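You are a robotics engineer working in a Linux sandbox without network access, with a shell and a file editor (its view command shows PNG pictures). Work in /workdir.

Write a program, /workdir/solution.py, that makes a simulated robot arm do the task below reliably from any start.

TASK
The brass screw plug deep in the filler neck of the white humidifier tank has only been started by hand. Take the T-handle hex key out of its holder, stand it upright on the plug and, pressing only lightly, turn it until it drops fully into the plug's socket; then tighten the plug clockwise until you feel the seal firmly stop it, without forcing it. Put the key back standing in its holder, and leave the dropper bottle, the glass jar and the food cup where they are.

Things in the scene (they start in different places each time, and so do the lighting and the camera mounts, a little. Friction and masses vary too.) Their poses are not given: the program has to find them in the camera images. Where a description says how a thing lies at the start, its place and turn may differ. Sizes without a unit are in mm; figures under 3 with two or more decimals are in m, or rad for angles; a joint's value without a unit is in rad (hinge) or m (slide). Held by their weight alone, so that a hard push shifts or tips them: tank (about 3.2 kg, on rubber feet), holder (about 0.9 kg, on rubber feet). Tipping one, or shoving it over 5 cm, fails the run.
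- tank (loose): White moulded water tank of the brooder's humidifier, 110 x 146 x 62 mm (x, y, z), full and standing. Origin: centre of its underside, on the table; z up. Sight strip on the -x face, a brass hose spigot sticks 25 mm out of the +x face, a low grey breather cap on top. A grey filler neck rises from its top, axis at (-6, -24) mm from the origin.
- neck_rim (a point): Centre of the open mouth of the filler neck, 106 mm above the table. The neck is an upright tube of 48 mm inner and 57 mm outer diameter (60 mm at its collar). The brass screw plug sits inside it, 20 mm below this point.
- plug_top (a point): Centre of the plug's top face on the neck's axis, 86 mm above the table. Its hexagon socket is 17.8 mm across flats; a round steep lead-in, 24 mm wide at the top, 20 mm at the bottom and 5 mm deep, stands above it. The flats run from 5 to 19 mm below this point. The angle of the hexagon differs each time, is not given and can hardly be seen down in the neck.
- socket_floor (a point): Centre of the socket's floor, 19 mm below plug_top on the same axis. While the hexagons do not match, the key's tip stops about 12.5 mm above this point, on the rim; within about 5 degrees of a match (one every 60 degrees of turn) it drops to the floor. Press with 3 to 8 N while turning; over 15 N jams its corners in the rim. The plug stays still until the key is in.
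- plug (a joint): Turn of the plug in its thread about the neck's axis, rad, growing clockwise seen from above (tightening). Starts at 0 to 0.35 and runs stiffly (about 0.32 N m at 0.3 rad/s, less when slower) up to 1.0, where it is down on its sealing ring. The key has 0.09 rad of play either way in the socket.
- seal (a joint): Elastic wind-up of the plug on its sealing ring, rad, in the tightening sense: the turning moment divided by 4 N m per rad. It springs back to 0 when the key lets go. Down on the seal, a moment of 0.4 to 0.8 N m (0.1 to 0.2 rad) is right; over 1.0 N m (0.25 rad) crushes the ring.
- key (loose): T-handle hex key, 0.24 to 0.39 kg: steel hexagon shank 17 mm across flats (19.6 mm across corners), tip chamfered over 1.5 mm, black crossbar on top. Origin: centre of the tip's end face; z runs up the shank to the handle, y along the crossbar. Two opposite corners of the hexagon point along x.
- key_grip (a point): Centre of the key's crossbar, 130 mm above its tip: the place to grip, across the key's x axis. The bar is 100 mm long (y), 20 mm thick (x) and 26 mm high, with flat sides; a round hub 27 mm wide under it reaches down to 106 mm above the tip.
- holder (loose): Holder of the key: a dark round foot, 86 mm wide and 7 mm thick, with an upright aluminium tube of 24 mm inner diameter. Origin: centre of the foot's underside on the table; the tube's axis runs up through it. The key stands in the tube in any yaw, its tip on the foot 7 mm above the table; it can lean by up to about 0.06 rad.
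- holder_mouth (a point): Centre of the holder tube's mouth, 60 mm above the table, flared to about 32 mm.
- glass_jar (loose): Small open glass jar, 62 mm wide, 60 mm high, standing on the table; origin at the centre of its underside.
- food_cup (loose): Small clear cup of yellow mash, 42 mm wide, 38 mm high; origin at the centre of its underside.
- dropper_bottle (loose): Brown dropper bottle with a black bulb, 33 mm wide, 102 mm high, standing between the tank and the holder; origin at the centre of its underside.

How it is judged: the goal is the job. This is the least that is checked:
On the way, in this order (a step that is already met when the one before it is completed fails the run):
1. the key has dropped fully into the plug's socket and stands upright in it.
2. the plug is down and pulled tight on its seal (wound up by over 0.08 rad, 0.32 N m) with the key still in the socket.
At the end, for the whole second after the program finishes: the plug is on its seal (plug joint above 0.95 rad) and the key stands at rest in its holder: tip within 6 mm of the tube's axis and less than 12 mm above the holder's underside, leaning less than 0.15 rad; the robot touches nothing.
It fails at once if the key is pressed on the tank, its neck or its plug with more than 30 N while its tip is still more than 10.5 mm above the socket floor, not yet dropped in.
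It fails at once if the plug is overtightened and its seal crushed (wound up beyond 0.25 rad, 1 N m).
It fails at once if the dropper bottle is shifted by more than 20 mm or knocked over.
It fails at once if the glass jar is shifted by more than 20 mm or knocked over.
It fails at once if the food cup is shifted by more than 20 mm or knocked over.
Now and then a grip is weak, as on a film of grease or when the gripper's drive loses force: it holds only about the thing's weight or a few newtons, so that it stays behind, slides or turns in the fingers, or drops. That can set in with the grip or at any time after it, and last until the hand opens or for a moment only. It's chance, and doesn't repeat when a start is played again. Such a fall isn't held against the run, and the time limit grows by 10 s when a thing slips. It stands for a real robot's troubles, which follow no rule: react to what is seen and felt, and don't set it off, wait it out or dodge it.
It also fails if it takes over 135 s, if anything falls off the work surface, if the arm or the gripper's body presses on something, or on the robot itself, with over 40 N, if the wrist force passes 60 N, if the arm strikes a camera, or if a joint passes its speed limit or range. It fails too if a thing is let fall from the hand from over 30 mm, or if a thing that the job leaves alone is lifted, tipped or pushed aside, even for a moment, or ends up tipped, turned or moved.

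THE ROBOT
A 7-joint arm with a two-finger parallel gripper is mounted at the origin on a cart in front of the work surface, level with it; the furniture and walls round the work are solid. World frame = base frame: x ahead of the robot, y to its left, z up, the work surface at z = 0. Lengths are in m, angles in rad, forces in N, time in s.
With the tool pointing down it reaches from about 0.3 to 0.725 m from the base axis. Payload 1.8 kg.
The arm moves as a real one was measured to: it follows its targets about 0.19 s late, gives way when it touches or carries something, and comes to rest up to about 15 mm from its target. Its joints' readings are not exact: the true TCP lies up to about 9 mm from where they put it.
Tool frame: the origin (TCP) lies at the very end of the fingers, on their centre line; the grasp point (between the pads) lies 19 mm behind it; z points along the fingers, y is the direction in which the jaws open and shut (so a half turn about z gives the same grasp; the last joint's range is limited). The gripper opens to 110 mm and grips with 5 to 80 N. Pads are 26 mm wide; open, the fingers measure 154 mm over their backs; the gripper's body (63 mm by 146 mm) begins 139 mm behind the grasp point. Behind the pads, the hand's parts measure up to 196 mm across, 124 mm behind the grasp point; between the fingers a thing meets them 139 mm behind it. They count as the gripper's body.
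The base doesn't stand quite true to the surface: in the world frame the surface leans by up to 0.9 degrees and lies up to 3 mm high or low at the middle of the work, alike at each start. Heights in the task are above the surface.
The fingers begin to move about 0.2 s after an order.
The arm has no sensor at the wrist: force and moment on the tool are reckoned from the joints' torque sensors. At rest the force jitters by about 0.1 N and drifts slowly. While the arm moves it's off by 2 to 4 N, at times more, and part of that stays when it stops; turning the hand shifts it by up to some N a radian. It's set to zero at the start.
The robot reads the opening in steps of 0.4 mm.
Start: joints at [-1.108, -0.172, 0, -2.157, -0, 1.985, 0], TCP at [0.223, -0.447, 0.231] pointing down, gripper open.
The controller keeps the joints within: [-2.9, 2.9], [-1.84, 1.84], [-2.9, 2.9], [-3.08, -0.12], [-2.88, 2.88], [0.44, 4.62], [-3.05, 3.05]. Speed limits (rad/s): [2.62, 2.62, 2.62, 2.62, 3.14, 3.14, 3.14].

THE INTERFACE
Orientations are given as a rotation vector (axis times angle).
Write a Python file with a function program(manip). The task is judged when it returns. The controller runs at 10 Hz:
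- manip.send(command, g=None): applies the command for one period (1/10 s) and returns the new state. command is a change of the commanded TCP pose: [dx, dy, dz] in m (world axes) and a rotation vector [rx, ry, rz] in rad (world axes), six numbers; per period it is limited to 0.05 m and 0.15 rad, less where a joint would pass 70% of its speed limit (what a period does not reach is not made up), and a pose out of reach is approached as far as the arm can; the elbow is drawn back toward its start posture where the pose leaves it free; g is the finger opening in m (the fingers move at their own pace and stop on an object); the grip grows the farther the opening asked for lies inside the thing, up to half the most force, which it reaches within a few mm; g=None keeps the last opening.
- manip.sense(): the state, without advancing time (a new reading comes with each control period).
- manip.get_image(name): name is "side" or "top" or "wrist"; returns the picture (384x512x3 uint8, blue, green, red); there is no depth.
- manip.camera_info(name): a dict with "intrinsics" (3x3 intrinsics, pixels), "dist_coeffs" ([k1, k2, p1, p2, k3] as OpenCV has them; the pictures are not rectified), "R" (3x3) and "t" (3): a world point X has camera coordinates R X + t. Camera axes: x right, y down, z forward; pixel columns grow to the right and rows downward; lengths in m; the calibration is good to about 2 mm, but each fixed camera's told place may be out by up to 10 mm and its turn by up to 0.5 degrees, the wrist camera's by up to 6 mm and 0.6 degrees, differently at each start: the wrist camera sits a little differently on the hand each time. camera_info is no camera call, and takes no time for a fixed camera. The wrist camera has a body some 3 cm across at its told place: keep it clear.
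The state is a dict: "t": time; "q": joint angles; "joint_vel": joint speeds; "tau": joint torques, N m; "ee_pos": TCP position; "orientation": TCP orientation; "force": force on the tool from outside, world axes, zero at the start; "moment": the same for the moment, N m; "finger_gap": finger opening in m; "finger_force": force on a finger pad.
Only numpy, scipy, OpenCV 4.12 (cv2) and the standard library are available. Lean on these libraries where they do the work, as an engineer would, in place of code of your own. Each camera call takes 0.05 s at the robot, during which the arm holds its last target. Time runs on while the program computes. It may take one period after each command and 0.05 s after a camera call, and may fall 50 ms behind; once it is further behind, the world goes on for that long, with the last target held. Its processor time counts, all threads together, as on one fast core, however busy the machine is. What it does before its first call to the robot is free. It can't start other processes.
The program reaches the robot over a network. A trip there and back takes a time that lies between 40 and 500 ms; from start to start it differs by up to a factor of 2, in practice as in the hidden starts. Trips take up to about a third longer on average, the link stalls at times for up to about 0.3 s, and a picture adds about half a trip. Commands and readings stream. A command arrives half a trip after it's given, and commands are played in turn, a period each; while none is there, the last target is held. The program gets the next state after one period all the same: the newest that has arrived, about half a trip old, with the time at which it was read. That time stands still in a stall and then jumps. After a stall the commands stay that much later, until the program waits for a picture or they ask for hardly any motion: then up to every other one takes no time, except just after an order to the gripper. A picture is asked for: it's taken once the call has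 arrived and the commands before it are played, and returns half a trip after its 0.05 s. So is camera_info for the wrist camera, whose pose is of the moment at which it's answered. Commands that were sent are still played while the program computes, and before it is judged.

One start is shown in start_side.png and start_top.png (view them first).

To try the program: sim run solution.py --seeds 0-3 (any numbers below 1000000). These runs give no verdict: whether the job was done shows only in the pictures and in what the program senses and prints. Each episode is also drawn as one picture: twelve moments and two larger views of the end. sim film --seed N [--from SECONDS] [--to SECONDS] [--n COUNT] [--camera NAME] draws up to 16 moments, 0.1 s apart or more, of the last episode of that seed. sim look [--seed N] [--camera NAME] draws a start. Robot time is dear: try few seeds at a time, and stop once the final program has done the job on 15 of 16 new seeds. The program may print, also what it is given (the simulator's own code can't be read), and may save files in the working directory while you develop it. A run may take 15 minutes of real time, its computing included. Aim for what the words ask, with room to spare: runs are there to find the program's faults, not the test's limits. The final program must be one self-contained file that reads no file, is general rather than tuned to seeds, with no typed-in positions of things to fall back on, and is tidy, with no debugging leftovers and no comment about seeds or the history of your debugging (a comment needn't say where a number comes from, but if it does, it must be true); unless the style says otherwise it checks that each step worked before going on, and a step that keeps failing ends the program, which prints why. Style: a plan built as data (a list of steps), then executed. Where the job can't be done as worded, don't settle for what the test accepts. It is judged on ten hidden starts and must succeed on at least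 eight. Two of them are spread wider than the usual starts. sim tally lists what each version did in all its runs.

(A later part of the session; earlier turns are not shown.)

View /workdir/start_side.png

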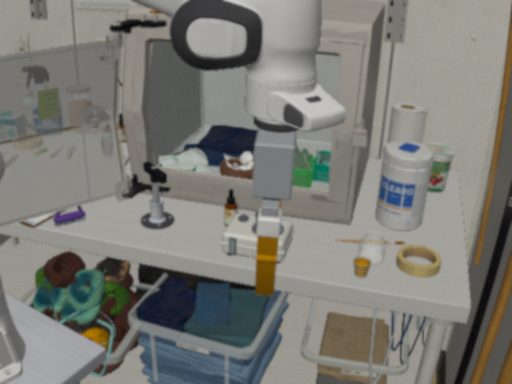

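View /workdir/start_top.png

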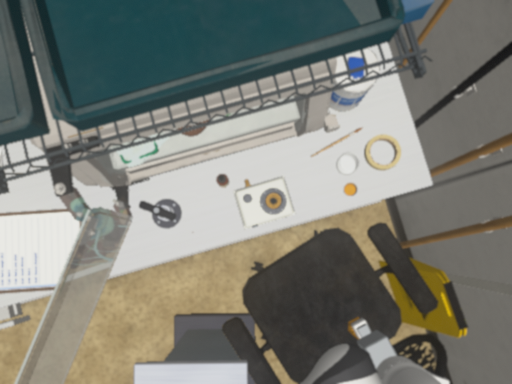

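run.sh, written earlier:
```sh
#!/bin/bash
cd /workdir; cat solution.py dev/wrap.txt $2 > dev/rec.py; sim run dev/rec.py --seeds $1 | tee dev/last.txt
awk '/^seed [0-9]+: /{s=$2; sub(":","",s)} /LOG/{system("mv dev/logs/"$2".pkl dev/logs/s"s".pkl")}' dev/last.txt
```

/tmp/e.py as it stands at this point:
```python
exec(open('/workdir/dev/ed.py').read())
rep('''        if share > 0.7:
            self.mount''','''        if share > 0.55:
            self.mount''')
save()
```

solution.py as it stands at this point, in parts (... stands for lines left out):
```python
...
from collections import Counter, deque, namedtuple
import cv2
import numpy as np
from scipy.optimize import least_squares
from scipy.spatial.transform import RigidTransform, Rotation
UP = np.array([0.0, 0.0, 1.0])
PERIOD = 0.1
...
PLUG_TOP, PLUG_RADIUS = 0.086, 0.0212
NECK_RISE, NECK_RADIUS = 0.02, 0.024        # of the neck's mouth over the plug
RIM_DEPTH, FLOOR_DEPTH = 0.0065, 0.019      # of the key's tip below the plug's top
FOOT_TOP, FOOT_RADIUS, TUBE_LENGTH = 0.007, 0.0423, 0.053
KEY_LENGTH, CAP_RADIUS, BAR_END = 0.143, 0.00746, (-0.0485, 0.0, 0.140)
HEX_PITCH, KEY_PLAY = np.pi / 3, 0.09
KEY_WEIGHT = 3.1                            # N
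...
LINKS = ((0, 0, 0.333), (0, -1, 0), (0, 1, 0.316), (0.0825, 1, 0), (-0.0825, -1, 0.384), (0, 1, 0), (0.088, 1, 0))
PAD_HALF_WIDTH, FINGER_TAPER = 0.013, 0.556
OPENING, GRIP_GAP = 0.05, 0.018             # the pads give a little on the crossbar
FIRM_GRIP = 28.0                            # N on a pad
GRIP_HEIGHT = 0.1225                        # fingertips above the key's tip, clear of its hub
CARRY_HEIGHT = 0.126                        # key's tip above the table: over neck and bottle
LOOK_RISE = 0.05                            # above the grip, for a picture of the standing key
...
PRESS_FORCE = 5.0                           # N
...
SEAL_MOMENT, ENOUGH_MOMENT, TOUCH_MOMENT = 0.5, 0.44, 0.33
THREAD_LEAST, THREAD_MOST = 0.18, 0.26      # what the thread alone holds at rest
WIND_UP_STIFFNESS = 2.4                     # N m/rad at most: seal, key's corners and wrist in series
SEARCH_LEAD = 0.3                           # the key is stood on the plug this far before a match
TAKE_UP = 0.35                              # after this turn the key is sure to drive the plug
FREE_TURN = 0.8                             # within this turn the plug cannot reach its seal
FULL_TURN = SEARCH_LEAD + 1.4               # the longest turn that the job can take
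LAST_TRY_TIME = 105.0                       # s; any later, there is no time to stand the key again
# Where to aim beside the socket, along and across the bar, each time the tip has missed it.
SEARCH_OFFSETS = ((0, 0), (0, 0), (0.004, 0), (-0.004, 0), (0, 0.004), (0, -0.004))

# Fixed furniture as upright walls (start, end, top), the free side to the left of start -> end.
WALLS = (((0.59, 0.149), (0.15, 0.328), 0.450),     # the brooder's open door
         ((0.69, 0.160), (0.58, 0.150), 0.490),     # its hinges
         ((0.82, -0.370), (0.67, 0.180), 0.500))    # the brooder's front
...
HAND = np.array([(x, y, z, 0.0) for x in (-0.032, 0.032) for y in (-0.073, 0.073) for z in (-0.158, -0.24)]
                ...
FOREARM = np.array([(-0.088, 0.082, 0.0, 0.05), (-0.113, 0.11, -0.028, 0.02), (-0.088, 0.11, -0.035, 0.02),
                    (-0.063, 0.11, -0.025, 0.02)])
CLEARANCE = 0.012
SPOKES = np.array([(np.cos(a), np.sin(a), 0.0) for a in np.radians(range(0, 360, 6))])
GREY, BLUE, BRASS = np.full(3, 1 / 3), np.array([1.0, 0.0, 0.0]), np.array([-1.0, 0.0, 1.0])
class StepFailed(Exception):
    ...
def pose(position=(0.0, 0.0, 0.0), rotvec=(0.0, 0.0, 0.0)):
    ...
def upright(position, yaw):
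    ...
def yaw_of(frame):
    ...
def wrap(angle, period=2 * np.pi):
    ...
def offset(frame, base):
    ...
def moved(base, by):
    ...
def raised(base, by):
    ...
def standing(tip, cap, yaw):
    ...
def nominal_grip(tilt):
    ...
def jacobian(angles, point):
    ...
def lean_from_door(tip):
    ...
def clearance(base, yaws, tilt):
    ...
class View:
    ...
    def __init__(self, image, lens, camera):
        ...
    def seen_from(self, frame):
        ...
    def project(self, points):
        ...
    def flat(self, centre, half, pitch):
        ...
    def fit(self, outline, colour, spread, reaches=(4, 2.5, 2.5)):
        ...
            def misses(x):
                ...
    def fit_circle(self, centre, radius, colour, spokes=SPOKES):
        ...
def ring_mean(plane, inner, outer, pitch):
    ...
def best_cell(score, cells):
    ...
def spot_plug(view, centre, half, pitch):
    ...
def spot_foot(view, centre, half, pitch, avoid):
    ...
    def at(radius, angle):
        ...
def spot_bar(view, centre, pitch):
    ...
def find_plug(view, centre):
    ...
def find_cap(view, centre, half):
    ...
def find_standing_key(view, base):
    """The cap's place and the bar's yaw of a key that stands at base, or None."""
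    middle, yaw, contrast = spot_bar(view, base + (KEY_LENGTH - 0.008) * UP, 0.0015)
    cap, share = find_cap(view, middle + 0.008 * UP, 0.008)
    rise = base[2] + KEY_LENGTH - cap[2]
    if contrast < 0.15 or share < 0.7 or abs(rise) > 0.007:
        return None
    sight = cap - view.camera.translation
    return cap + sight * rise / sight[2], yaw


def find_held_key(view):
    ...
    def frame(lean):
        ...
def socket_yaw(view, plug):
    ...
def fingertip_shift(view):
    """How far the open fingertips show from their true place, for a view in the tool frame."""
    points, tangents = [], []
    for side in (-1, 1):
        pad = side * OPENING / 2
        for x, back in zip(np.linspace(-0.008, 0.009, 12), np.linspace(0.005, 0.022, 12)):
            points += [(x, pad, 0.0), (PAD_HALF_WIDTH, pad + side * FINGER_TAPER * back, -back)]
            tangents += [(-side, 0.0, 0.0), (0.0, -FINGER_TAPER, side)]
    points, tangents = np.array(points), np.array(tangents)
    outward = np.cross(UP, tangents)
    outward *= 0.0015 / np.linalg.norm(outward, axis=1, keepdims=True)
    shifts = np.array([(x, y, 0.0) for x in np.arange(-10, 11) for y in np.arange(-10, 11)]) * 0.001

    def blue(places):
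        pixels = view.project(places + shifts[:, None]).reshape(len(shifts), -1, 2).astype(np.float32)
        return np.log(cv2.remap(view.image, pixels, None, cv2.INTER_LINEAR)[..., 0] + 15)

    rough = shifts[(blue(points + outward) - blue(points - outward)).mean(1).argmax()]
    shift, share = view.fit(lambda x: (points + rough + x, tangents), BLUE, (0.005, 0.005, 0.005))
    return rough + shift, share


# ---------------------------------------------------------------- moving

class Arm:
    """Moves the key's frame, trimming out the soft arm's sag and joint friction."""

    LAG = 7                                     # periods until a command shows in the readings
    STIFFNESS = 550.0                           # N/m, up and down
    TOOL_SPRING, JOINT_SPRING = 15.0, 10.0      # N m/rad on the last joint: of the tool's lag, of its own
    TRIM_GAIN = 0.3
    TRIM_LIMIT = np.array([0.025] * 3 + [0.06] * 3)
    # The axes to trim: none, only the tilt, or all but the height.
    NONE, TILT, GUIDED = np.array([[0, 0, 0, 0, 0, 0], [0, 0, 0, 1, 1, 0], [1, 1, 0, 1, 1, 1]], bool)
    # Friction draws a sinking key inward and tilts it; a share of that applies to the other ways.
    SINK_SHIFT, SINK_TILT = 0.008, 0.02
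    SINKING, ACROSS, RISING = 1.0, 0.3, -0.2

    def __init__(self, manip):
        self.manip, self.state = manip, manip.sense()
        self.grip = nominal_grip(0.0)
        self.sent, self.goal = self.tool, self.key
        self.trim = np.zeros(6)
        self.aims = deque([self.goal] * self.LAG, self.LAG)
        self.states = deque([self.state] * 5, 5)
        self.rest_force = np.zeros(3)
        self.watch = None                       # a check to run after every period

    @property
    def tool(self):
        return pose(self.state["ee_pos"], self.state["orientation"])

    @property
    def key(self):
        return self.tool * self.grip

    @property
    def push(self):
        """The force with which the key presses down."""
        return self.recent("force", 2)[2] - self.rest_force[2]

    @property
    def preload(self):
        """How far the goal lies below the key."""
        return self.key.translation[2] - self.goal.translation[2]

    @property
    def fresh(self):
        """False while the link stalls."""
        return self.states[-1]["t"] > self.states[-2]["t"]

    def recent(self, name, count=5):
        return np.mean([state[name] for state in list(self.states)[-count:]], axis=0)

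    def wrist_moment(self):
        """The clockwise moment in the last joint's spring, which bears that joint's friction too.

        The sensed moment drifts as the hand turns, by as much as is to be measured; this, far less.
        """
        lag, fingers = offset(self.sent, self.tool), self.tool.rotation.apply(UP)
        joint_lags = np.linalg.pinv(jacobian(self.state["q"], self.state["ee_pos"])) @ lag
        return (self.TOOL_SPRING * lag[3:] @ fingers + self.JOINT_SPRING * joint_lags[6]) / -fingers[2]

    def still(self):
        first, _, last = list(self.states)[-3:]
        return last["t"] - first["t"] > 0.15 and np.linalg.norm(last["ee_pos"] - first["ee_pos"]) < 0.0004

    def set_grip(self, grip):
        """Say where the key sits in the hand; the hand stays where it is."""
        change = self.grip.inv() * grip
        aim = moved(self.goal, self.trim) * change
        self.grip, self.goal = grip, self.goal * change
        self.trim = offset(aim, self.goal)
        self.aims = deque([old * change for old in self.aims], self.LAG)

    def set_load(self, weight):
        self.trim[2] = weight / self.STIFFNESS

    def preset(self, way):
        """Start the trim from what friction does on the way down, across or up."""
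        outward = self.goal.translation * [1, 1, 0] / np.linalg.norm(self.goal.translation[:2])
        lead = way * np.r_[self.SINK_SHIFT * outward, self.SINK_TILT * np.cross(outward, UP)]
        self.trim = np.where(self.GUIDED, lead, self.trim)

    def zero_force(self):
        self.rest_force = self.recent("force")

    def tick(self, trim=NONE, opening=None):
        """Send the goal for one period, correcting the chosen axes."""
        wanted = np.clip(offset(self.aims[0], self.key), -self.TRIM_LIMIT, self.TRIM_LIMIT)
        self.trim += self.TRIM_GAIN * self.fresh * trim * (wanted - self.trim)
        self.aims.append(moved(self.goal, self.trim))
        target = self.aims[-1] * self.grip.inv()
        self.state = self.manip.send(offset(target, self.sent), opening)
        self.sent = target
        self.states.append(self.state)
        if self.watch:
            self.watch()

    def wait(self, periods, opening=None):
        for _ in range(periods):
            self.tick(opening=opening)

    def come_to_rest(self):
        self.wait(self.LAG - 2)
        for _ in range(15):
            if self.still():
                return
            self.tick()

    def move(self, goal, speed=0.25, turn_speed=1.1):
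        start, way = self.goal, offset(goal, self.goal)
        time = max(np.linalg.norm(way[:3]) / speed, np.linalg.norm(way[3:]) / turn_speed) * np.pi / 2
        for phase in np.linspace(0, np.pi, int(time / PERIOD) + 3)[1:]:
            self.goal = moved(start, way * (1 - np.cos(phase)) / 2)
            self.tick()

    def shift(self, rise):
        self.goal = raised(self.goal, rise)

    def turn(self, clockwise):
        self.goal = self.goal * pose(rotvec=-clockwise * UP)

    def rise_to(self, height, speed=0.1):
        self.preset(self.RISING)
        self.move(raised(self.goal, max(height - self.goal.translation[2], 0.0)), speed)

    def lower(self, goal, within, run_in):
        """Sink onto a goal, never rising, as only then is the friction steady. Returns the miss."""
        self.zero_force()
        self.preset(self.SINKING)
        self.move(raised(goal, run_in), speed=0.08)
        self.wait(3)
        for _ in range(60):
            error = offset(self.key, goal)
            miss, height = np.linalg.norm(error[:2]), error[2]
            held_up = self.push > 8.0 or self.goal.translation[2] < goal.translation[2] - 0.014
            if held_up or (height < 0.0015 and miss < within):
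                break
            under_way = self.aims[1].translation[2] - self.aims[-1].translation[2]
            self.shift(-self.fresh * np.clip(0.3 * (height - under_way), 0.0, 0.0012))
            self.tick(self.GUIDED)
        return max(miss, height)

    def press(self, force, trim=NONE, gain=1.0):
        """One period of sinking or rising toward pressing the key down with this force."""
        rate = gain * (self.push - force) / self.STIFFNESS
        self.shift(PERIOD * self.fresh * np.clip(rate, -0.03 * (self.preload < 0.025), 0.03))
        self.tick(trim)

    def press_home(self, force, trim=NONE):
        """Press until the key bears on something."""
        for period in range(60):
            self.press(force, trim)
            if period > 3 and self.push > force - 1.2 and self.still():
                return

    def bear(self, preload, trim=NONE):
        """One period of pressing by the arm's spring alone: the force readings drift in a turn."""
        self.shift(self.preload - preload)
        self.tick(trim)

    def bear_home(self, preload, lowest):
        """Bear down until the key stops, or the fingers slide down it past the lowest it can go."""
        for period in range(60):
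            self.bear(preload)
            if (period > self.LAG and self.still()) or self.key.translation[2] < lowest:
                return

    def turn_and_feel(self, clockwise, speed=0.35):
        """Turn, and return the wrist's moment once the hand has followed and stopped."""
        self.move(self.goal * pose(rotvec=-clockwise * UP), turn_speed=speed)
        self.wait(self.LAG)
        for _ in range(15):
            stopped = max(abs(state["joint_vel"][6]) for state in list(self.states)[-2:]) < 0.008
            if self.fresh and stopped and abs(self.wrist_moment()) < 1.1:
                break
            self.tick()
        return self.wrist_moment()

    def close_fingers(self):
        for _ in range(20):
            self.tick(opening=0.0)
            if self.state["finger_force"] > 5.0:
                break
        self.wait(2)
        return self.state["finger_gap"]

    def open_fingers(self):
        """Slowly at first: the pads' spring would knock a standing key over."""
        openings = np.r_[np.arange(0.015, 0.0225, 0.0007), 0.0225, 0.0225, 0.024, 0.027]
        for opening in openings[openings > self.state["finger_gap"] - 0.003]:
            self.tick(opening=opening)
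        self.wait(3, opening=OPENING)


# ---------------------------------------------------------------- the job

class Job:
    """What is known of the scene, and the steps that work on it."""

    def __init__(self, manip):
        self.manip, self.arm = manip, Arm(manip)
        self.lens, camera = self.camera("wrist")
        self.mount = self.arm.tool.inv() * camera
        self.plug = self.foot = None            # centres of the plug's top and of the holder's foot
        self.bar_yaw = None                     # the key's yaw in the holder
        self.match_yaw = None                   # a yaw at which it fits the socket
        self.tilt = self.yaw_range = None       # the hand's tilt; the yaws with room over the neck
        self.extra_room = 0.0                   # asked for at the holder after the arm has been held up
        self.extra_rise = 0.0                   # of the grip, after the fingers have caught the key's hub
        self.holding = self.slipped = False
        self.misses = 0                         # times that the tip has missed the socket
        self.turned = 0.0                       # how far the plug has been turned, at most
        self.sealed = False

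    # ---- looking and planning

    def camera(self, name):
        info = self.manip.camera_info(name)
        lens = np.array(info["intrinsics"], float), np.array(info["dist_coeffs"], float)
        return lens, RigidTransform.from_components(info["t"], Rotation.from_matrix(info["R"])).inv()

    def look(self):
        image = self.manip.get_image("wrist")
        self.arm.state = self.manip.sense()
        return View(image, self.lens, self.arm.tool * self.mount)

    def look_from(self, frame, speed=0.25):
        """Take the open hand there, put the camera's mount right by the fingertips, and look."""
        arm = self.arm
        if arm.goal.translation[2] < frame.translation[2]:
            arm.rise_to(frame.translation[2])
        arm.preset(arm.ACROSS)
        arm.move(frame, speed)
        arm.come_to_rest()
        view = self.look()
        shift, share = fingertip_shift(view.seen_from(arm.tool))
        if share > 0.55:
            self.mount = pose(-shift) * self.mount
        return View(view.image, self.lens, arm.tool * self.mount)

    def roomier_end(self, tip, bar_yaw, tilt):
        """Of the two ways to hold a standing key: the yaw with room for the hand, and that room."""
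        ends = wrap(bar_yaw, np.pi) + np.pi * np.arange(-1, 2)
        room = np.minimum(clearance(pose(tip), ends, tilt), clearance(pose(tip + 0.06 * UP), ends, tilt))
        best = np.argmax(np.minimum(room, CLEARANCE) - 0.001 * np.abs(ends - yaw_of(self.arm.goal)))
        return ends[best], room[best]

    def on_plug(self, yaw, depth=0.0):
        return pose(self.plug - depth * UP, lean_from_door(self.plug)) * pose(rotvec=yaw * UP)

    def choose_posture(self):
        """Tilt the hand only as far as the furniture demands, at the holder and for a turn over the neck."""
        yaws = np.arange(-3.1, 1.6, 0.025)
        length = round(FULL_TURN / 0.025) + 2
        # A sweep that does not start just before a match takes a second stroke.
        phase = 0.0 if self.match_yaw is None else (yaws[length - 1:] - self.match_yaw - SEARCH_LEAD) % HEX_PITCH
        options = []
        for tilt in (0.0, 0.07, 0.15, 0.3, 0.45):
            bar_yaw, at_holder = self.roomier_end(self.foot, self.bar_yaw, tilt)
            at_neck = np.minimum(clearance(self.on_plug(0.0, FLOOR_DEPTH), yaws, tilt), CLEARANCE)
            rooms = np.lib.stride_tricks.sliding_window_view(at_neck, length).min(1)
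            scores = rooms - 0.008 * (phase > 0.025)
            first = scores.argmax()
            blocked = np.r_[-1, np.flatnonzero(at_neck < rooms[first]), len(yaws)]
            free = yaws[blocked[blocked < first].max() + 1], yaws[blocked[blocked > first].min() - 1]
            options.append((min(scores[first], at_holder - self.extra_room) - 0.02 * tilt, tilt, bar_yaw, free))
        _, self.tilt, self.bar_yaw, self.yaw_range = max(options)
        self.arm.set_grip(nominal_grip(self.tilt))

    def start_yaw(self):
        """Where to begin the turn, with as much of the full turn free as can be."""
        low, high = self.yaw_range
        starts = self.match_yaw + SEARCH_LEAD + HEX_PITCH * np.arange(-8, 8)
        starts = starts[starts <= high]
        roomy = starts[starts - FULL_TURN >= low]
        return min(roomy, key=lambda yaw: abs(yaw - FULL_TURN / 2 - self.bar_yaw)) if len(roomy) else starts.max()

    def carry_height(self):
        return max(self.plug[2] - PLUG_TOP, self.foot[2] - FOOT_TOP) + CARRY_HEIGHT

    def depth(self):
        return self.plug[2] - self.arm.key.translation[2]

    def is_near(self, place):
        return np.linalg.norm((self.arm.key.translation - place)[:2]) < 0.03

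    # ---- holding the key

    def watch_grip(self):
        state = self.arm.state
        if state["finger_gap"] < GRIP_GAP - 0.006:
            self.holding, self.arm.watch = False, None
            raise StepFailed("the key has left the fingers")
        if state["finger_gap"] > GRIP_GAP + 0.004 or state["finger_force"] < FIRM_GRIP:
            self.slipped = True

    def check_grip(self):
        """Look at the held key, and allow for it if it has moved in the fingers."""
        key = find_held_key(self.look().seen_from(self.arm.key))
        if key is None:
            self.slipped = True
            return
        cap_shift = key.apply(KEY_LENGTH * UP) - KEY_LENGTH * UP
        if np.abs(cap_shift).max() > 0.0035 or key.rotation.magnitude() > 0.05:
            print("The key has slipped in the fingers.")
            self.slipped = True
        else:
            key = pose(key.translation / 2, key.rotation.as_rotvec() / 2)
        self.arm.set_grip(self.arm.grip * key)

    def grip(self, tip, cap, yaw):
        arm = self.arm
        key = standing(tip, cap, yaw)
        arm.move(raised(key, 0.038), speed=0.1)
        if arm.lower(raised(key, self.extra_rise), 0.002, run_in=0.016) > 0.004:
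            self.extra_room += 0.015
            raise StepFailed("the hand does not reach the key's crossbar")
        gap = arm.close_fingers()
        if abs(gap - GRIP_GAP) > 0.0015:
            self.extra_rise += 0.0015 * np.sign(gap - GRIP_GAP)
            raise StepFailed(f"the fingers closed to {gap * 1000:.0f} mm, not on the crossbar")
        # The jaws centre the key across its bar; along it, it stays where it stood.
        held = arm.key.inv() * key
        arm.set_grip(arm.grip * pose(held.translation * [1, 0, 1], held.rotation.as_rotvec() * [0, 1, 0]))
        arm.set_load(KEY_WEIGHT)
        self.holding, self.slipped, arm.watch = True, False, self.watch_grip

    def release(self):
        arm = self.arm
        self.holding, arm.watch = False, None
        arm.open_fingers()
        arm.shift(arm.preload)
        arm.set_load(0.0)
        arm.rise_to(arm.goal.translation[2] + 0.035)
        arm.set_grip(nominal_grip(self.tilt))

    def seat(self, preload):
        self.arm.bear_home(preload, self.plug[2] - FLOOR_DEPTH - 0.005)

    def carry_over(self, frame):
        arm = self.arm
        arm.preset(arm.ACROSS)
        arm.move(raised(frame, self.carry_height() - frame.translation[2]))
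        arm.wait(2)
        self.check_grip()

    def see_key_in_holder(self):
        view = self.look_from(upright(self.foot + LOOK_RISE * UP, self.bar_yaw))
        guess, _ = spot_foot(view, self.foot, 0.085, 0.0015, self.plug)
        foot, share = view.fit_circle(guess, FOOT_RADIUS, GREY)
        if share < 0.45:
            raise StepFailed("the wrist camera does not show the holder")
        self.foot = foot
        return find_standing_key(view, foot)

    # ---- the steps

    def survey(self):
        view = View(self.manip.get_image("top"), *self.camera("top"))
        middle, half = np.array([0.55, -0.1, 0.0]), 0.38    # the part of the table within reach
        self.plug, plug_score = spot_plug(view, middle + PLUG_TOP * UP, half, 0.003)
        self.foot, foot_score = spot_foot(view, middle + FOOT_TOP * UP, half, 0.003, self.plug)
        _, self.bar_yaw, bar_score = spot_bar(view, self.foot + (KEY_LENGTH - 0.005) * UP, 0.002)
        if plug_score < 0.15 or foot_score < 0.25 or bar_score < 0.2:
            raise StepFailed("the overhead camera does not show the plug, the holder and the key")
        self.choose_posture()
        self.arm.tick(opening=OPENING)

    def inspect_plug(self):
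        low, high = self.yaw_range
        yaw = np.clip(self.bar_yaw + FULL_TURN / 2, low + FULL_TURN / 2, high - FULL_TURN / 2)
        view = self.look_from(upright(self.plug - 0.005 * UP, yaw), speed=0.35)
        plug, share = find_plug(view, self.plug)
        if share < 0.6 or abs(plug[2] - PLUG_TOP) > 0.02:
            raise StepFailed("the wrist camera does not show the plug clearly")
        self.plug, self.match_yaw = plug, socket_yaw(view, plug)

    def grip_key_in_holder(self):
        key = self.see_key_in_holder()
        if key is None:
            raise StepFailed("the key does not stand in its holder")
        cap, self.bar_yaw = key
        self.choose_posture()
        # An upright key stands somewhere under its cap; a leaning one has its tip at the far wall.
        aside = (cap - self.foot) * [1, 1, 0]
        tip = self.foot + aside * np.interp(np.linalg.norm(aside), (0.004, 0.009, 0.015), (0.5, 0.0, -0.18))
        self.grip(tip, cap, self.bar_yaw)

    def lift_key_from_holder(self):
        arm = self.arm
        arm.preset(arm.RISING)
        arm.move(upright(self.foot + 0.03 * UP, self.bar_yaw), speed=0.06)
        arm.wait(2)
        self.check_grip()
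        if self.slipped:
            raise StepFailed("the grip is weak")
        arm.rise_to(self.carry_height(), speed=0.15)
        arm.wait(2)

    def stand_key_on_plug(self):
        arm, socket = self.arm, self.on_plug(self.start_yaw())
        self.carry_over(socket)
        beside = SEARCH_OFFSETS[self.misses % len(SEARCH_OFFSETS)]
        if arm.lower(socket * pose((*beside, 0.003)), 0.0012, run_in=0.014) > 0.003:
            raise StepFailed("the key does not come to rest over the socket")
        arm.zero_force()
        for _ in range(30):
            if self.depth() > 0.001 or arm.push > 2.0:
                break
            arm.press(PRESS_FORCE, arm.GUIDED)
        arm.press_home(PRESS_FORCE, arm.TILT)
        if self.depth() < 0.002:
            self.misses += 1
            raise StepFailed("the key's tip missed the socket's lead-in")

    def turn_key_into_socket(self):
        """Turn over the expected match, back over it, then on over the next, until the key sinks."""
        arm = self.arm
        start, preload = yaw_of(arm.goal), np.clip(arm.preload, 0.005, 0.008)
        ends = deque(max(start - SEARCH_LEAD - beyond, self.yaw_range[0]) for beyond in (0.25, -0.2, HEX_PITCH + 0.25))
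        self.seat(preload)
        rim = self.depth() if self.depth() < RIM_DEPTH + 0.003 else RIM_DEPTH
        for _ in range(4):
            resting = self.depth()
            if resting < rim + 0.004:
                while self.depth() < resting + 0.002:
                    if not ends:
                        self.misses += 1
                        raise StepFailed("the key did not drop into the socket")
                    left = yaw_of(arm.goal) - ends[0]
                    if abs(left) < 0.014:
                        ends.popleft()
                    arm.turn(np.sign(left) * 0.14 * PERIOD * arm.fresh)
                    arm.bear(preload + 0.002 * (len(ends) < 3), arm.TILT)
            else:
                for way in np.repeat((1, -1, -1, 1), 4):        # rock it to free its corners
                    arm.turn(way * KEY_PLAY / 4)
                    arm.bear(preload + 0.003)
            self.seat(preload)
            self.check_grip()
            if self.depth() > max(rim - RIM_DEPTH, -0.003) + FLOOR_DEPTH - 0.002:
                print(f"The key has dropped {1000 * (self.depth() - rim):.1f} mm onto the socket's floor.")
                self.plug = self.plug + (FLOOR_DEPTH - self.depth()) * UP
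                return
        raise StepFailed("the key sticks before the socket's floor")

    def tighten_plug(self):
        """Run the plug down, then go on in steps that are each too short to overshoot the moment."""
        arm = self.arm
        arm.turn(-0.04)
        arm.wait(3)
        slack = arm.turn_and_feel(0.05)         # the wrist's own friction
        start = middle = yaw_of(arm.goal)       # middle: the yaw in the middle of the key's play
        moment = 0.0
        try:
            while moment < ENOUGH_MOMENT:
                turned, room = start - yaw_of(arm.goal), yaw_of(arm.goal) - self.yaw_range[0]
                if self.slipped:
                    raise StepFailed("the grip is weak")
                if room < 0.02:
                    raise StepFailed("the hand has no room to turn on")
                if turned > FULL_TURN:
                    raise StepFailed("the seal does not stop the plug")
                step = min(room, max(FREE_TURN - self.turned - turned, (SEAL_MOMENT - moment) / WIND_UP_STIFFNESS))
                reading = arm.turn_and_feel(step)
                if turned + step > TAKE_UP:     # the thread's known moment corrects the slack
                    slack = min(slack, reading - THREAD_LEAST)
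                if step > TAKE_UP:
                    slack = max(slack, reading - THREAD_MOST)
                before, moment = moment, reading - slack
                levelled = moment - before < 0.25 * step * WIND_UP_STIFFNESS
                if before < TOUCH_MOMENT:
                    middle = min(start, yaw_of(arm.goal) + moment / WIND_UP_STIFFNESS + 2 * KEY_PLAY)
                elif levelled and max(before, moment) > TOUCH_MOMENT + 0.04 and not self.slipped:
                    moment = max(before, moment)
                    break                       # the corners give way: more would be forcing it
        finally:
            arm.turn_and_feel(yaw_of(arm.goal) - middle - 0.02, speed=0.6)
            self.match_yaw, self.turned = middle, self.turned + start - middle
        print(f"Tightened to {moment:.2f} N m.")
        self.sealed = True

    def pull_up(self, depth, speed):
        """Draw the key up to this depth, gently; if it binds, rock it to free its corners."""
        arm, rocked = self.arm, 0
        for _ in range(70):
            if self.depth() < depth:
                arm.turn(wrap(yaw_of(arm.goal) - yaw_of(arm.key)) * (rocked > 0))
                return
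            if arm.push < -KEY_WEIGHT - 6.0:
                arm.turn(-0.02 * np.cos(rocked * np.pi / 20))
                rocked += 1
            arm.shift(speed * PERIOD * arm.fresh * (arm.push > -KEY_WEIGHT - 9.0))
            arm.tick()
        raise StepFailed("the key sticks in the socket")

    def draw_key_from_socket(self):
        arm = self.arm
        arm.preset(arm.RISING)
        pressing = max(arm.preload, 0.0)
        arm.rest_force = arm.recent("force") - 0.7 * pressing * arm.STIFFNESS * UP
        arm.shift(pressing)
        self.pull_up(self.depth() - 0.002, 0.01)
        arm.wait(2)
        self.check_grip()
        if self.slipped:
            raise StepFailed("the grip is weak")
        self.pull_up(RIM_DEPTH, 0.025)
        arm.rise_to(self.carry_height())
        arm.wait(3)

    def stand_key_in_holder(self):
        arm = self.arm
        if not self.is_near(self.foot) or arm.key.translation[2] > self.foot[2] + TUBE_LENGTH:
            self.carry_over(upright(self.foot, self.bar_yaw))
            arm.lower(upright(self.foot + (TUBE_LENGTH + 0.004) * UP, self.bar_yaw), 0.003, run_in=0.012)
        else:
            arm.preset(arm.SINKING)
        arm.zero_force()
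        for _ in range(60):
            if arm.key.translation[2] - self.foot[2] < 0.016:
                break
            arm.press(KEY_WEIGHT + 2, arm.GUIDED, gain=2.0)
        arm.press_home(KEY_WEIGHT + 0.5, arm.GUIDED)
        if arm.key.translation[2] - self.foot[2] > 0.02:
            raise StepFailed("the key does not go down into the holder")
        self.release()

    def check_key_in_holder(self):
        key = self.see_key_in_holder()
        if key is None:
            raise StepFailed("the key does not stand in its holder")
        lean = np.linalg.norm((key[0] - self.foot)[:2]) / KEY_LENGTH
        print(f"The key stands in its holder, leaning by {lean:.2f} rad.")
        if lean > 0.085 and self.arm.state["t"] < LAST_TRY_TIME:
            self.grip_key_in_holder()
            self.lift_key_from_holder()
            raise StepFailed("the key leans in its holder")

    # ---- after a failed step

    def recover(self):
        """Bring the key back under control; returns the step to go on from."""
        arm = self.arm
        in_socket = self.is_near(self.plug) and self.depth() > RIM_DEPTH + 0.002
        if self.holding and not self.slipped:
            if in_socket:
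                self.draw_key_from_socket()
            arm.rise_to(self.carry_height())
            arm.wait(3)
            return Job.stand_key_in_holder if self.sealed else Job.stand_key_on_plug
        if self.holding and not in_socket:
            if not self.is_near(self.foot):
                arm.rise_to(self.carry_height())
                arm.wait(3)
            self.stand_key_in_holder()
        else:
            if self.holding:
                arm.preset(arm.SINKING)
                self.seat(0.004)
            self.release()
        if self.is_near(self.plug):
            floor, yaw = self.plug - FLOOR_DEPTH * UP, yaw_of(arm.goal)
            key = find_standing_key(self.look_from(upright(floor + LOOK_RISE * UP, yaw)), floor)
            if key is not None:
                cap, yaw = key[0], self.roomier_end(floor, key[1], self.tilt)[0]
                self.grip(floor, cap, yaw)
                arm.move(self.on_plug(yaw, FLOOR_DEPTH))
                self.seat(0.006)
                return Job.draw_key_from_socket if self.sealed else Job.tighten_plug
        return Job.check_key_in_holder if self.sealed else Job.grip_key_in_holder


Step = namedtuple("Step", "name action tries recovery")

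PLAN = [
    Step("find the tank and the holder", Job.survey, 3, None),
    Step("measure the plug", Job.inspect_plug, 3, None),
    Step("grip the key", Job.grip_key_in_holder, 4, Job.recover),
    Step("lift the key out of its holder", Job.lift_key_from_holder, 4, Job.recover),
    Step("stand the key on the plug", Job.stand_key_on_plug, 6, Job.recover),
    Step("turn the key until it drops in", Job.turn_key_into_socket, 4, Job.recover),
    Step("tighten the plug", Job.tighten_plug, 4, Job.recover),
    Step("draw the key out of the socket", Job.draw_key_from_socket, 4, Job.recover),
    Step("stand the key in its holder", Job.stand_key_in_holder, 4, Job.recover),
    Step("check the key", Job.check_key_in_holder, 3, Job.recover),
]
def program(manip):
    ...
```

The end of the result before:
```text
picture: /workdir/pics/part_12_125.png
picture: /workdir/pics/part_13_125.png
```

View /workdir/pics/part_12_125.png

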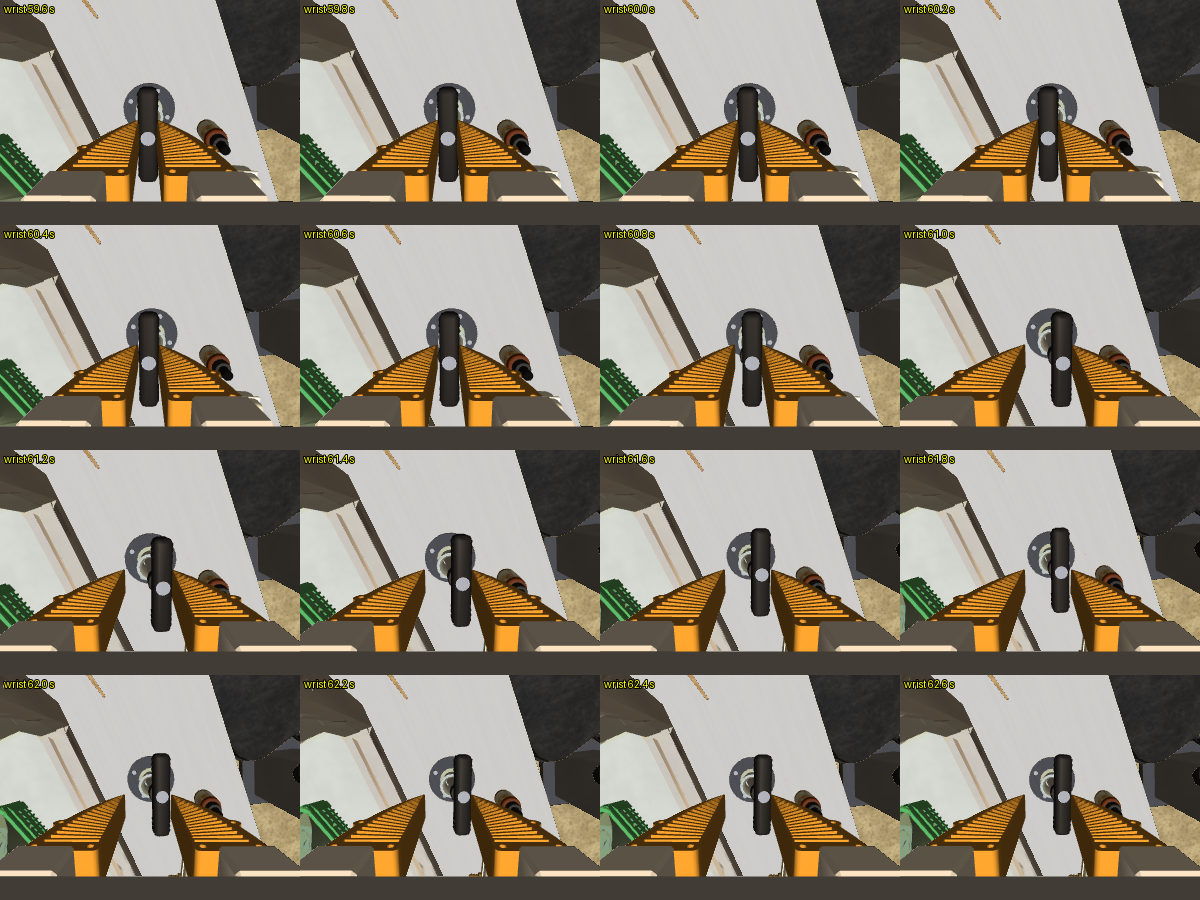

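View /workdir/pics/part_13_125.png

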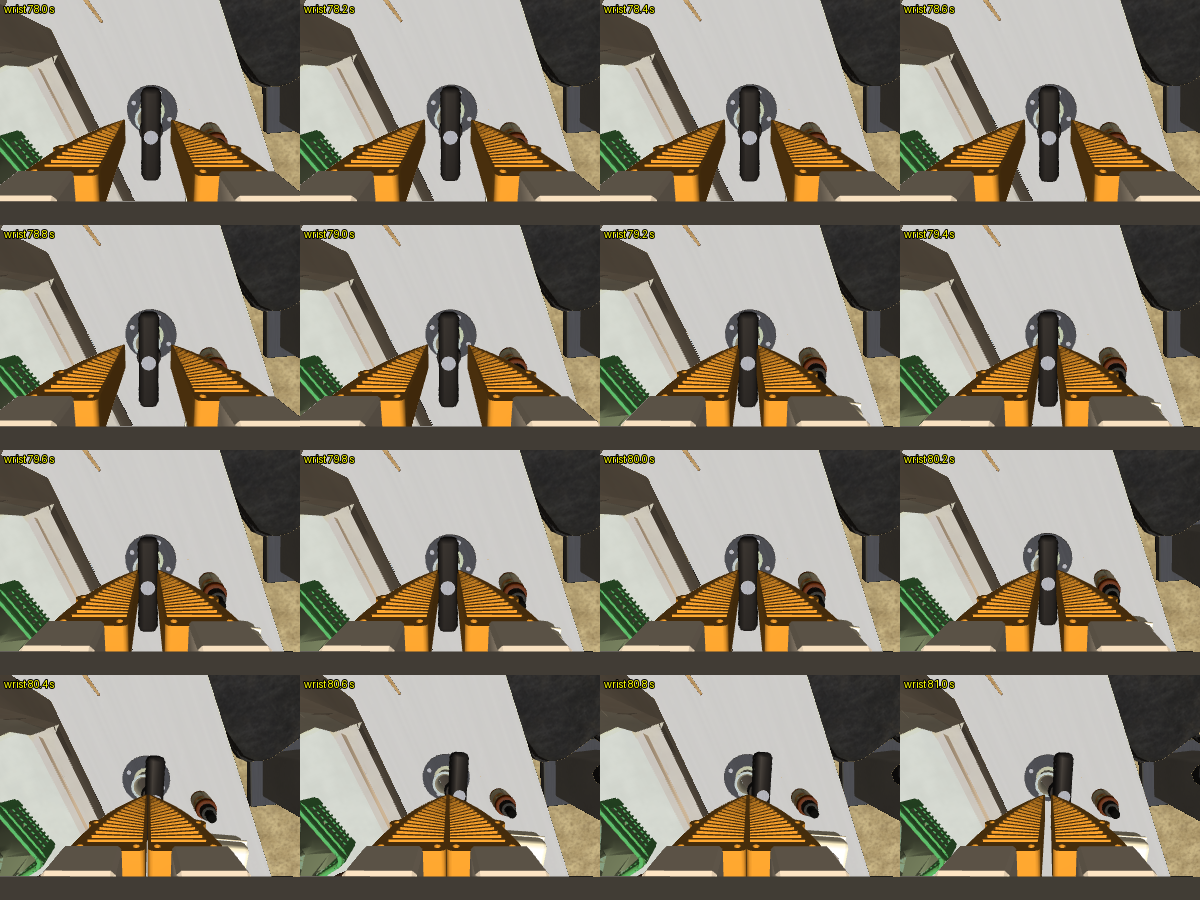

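```bash
cd /workdir && echo "LAST_TRY_TIME=0" > dev/f6.txt; dev/run.sh 125 dev/f6.txt | tail -12; python3 - <<'E'
import sys,pickle; sys.path.insert(0,'/workdir')
from solution import *
np.set_printoptions(precision=1,suppress=True,linewidth=250,floatmode='fixed')
for sd in (125,103,15,63,31,14,6,5,4,3):
    log,ims,plug,foot=pickle.load(open(f'/workdir/dev/logs/s{sd}.pkl','rb'))
    i=max(i for i,l in enumerate(log) if l['g'] is not None and 0.014<l['g']<0.017 or (sd==31 and l['g']==0.05 and log[i-1]['g'] is None))
    print(sd)
    for j in ((i-12,i-8,i-4,i,i+4,i+8,i+11,i+14,i+16) if sd==125 else (i-3,i+12)):
        l=log[j]; k=pose(l['ee_pos'],l['orientation'])*RigidTransform.from_matrix(l['grip']); R=Rotation.from_rotvec(-yaw_of(k)*UP)
        print('  %.1f tip'%l['t'],R.apply(k.translation-foot)*1e3,'top',R.apply(k.apply(.13*UP)-foot)[:2]*1e3,'F',R.apply(l['force']-l['f0']),'trim',R.apply(l['trim'][:3])*1e3,R.apply(l['trim'][3:])*1e3,'gap %.1f %.0f'%(l['finger_gap']*1e3,l['finger_force']))
E
```

```text
     24.8 s  turn the key until it drops in
    The key has dropped 11.9 mm onto the socket's floor.
     30.3 s  tighten the plug
    Tightened to 0.45 N m.
     43.5 s  draw the key out of the socket
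     47.7 s  stand the key in its holder
     60.5 s  check the key
    The key stands in its holder, leaning by 0.10 rad.
    The plug is tight and the key is back in its holder.
    LOG 188601
seed 125 drawn, picture: /workdir/pics/film_52_125.png
1 run
125
  57.0 tip [-2.0  0.9  1.1] top [-1.5  0.8] F [ 0.1 -0.9 -0.3] trim [ 0.9 10.5  5.6] [26.5  2.2 13.3] gap 17.7 46
  57.4 tip [-1.9  0.9 -1.6] top [-1.5  0.7] F [ 0.0 -1.3  1.7] trim [ 1.4 10.4  5.6] [26.0  0.7 13.7] gap 17.7 46
  57.8 tip [-2.0  0.9 -1.6] top [-1.5  0.8] F [ 0.5 -1.4  2.4] trim [ 2.0 10.3  5.6] [25.7 -0.8 14.0] gap 17.7 46
  58.2 tip [-1.9  1.0 -1.7] top [-1.4  0.8] F [ 0.2 -1.6  3.7] trim [ 2.1 10.2  5.6] [25.5 -1.1 14.1] gap 17.7 46
  58.6 tip [-1.9  1.0 -1.7] top [-1.5  0.8] F [ 0.1 -1.5  4.2] trim [ 2.1 10.2  5.6] [25.5 -1.1 14.1] gap 17.7 46
  59.1 tip [-1.7  1.4 -1.7] top [-1.3  1.1] F [ 0.6 -1.3  3.9] trim [ 2.1 10.2  5.6] [25.5 -1.1 14.1] gap 18.1 31
  59.4 tip [-1.3  2.7 -1.5] top [-1.0  2.0] F [-0.2 -0.6  6.9] trim [ 2.1 10.2  5.6] [25.5 -1.1 14.1] gap 19.7 8
  59.7 tip [-0.7  5.3 -0.9] top [-0.6  3.9] F [-0.3 -1.0  5.2] trim [ 2.1 10.2  5.6] [25.5 -1.1 14.1] gap 21.7 3
  59.8 tip [-0.8  5.3 -0.8] top [-0.6  3.9] F [-0.1 -0.8  4.8] trim [-0.3 -1.6  0.0] [-3.9  0.7  0.0] gap 22.5 3
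103
  89.6 tip [-0.6  0.6 -1.1] top [-0.7  0.6] F [ 1.1 -1.0  2.6] trim [ 4.0 10.8  5.6] [ 26.3 -13.8  -7.5] gap 17.7 40
  91.1 tip [-0.2  2.9 -1.7] top [-0.4  2.1] F [ 1.9 -0.7  2.9] trim [ 4.0 10.8  5.6] [ 26.3 -13.8  -7.5] gap 21.3 0
15
  57.5 tip [-0.2  0.6 -0.5] top [-0.2  0.5] F [-0.8 -0.5  2.8] trim [6.2 9.3 5.6] [ 23.1 -13.6  -8.6] gap 17.7 40
  59.0 tip [ 1.0  2.9 -0.3] top [0.6 2.2] F [-0.3 -0.3  3.3] trim [6.2 9.3 5.6] [ 23.1 -13.6  -8.6] gap 21.3 0
63
  62.3 tip [-0.0 -0.2  0.4] top [ 0.2 -0.1] F [-0.7 -1.9  2.9] trim [-10.1  17.1   5.6] [17.6 36.1 10.4] gap 17.7 42
  63.9 tip [-2.5  2.9  0.8] top [-1.7  2.0] F [-1.8 -1.4  2.8] trim [-10.2  17.1   5.6] [17.6 36.1 10.4] gap 20.5 1
31
  67.9 tip [0.4 0.6 1.5] top [0.4 0.5] F [-0.4 -1.0  2.1] trim [-3.4 11.6  5.6] [29.3 10.0  6.8] gap 17.7 41
  69.4 tip [1.3 1.6 3.2] top [1.1 1.4] F [ 0.6 -0.0  1.2] trim [-0.4 -1.6  0.0] [-3.9  1.0  0.0] gap 50.0 0
14
  57.6 tip [-0.7  0.2 -1.4] top [-0.8  0.3] F [-1.8 -1.9  2.9] trim [ 6.7 12.2  5.6] [ 28.8 -13.8  12.6] gap 17.7 40
  59.1 tip [ 1.4  2.8 -1.0] top [1.0 2.1] F [-1.0 -1.4  3.0] trim [ 6.7 12.3  5.6] [ 28.9 -13.7  12.6] gap 21.3 0
6
  103.7 tip [-0.7  0.2  0.7] top [-0.6  0.2] F [ 0.4 -1.6  2.9] trim [-1.4 12.3  5.6] [30.4  4.9 -8.1] gap 17.7 41
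  105.3 tip [-1.4  4.1  1.1] top [-1.1  2.9] F [-0.2 -1.4  3.3] trim [-1.4 12.3  5.6] [30.4  4.9 -8.1] gap 21.7 1
5
  55.0 tip [-0.6  0.2  1.4] top [-0.5  0.2] F [-0.8 -0.6  2.5] trim [-10.1  10.3   5.6] [ 26.0  22.9 -14.2] gap 17.7 48
  56.5 tip [-1.8  3.9  2.3] top [-1.3  2.8] F [-0.2 -0.4  6.3] trim [-10.1  10.3   5.6] [ 26.0  22.9 -14.2] gap 20.5 2
4
  54.4 tip [-1.1  0.4 -0.0] top [-0.9  0.3] F [ 0.7 -1.7  2.8] trim [-6.2 11.3  5.6] [27.5 20.2  8.0] gap 17.7 40
  55.9 tip [-1.5  2.7 -0.3] top [-1.1  1.9] F [ 0.6 -1.4  2.4] trim [-6.2 11.3  5.6] [27.5 20.2  8.0] gap 21.3 0
3
  54.4 tip [-0.4  0.2 -1.0] top [-0.3  0.1] F [ 1.1 -1.9  2.7] trim [-9.6 10.9  5.6] [ 27.1  21.4 -15.8] gap 17.7 40
  55.8 tip [-1.2  3.6 -0.5] top [-0.9  2.6] F [ 1.2 -1.7  3.5] trim [-9.6 10.9  5.6] [ 27.1  21.4 -15.8] gap 21.7 0
```

```bash
cd /workdir && cat > /tmp/e.py <<'E'
exec(open('/workdir/dev/ed.py').read())
rep('''        self.holding, arm.watch = False, None
        arm.open_fingers()
        arm.shift(arm.preload)
''','''        resting, self.holding, arm.watch = self.holding, False, None
        if resting:                             # unload the arm, or a finger drags the key over
            arm.goal = arm.key
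            arm.preset(arm.ACROSS)
            arm.wait(2)
        arm.open_fingers()
''')
rep("np.r_[np.arange(0.015, 0.0225, 0.0007), 0.0225, 0.0225, 0.024, 0.027]","np.r_[np.arange(0.015, 0.0225, 0.0007), 0.0225, 0.0225, 0.024, 0.026, 0.028, 0.03]")
rep('''    return cap + sight * rise / sight[2], yaw
''','''    return cap + sight * rise / 2 / sight[2], yaw       # halfway between the two measures of its height
''')
rep('''    def see_key_in_holder(self):
''','''    def see_key_in_holder(self):
        """The places of the key's tip and cap, and the yaw of its bar."""
''')
rep('''        return find_standing_key(view, foot)
''','''        key = find_standing_key(view, foot)
        if key is None:
            raise StepFailed("the key does not stand in its holder")
        cap, yaw = key
        # An upright key stands somewhere under its cap; a leaning one has its tip at the far wall.
        aside = (cap - foot) * [1, 1, 0]
        share = np.interp(np.linalg.norm(aside), (0.004, 0.009, 0.015), (0.5, 0.0, -0.18))
        return cap - KEY_LENGTH * UP - (1 - share) * aside, cap, yaw
''')
between('''        key = self.see_key_in_holder()
        if key is None:''','    def lift_key_from_holder','''        tip, cap, self.bar_yaw = self.see_key_in_holder()
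        self.choose_posture()
        self.grip(tip, cap, self.bar_yaw)

''')
between('''        key = self.see_key_in_holder()
''','    # ---- after a failed step','''        tip, cap, _ = self.see_key_in_holder()
        lean = np.linalg.norm((cap - tip)[:2]) / KEY_LENGTH
        print(f"The key stands in its holder, leaning by {lean:.2f} rad.")
        if lean > GOOD_LEAN and self.arm.state["t"] < LAST_TRY_TIME:
            self.grip_key_in_holder()
            self.lift_key_from_holder()
            raise StepFailed("the key has to be stood again")
        if lean > MOST_LEAN:
            raise StepFailed("the key leans too far, and there is no time to stand it again")

''')
rep('''LAST_TRY_TIME = 105.0 ''','''GOOD_LEAN, MOST_LEAN = 0.095, 0.14          # of the key left in its holder
LAST_TRY_TIME = 105.0 ''')
rep("Job.lift_key_from_holder, 4,","Job.lift_key_from_holder, 6,")
rep("Job.check_key_in_holder, 3,","Job.check_key_in_holder, 5,")
save()
E
python3 /tmp/e.py; awk 'length>120' solution.py
cat > dev/rel.py <<'E'
import sys,pickle; sys.path.insert(0,'/workdir')
from solution import *
np.set_printoptions(precision=1,suppress=True,linewidth=250,floatmode='fixed')
for sd in sys.argv[1:]:
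    log,ims,plug,foot=pickle.load(open(f'/workdir/dev/logs/s{sd}.pkl','rb'))
    i=max(i for i,l in enumerate(log) if l['g'] is not None and 0.014<l['g']<0.0155)
    print(sd)
    for j in range(i-4,i+24,3):
        l=log[j]; k=pose(l['ee_pos'],l['orientation'])*RigidTransform.from_matrix(l['grip']); R=Rotation.from_rotvec(-yaw_of(k)*UP)
        print('  %.1f tip'%l['t'],R.apply(k.translation-foot)*1e3,'top',R.apply(k.apply(.13*UP)-foot)[:2]*1e3,'F',R.apply(l['force']-l['f0']),'gap %.1f %.0f'%(l['finger_gap']*1e3,l['finger_force']))
E
dev/run.sh 125 | grep -v " s  "; dev/run.sh 127 | grep -v " s  "; python3 dev/rel.py 125 127
```

```text
seed 125: ran (65.08 s, 0.43 s of it while the program computed)
  peaks (forces smoothed over 0.04 s; joint_speed as a share of its limit): {'wrist_N': 3.48, 'joint_speed': 0.29}
  printed:
    The key has dropped 11.9 mm onto the socket's floor.
    Tightened to 0.44 N m.
    The key stands in its holder, leaning by 0.01 rad.
    The plug is tight and the key is back in its holder.
    LOG 188601
seed 125 drawn, picture: /workdir/pics/film_53_125.png
1 run
seed 127: ran (64.58 s, 0.42 s of it while the program computed)
  peaks (forces smoothed over 0.04 s; joint_speed as a share of its limit): {'wrist_N': 5.03, 'joint_speed': 0.37}
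  printed:
    The key has dropped 11.9 mm onto the socket's floor.
    Tightened to 0.44 N m.
    The key stands in its holder, leaning by 0.02 rad.
    The plug is tight and the key is back in its holder.
    LOG 174890
seed 127 drawn, picture: /workdir/pics/film_54_127.png
1 run
125
  58.2 tip [-1.5  0.5  1.2] top [-1.0  0.4] F [ 1.0 -0.1  2.2] gap 17.7 42
  58.6 tip [-1.4  0.6  1.2] top [-1.0  0.5] F [ 1.2 -0.7  3.6] gap 17.7 42
  58.9 tip [-1.4  0.6  1.1] top [-1.0  0.5] F [ 1.1 -1.0  4.4] gap 17.7 42
  59.2 tip [-1.5  0.6  1.1] top [-1.1  0.5] F [ 1.3 -0.9  4.3] gap 17.7 42
  59.5 tip [-1.5  0.6  1.1] top [-1.0  0.5] F [ 1.1 -0.8  4.2] gap 17.7 42
  59.8 tip [-1.5  0.7  1.2] top [-1.1  0.5] F [ 1.4 -0.1  3.5] gap 18.5 19
  60.1 tip [-1.6  1.3  1.7] top [-1.2  1.0] F [1.1 0.0 3.7] gap 20.5 0
  60.3 tip [-1.9  1.5  1.8] top [-1.5  1.2] F [ 1.5 -0.2  2.7] gap 22.1 0
  60.6 tip [-1.9  1.5  1.8] top [-1.5  1.2] F [ 1.4 -0.1  2.6] gap 25.2 0
  61.0 tip [-1.9  1.5  1.8] top [-1.5  1.2] F [ 1.5 -0.1  2.4] gap 40.6 0
127
  57.5 tip [-0.2  1.2  1.7] top [-0.1  0.9] F [-1.5 -1.7  2.4] gap 17.7 40
  57.8 tip [-0.1  1.2  1.7] top [-0.1  0.9] F [-1.5 -1.8  2.7] gap 17.7 40
  58.1 tip [-0.1  1.2  1.6] top [-0.0  0.9] F [-1.5 -1.8  3.4] gap 17.7 40
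  58.4 tip [-0.1  1.2  1.7] top [-0.0  0.9] F [-1.5 -1.8  2.9] gap 17.7 40
  58.7 tip [-0.1  1.2  1.7] top [0.0 0.9] F [-1.3 -1.6  3.2] gap 17.7 40
  59.0 tip [-0.1  1.3  1.7] top [0.0 1.0] F [-0.9 -1.0  1.7] gap 18.9 16
  59.3 tip [0.2 1.4 1.9] top [0.2 1.1] F [-0.5 -0.8  1.9] gap 20.5 0
  59.6 tip [0.2 1.4 2.0] top [0.3 1.1] F [-0.9 -0.9  1.8] gap 22.5 0
  59.9 tip [0.2 1.5 2.0] top [0.2 1.1] F [-0.6 -1.1  1.5] gap 25.2 0
  60.2 tip [0.2 1.5 2.0] top [0.2 1.1] F [-0.6 -0.9  1.3] gap 44.5 0
```

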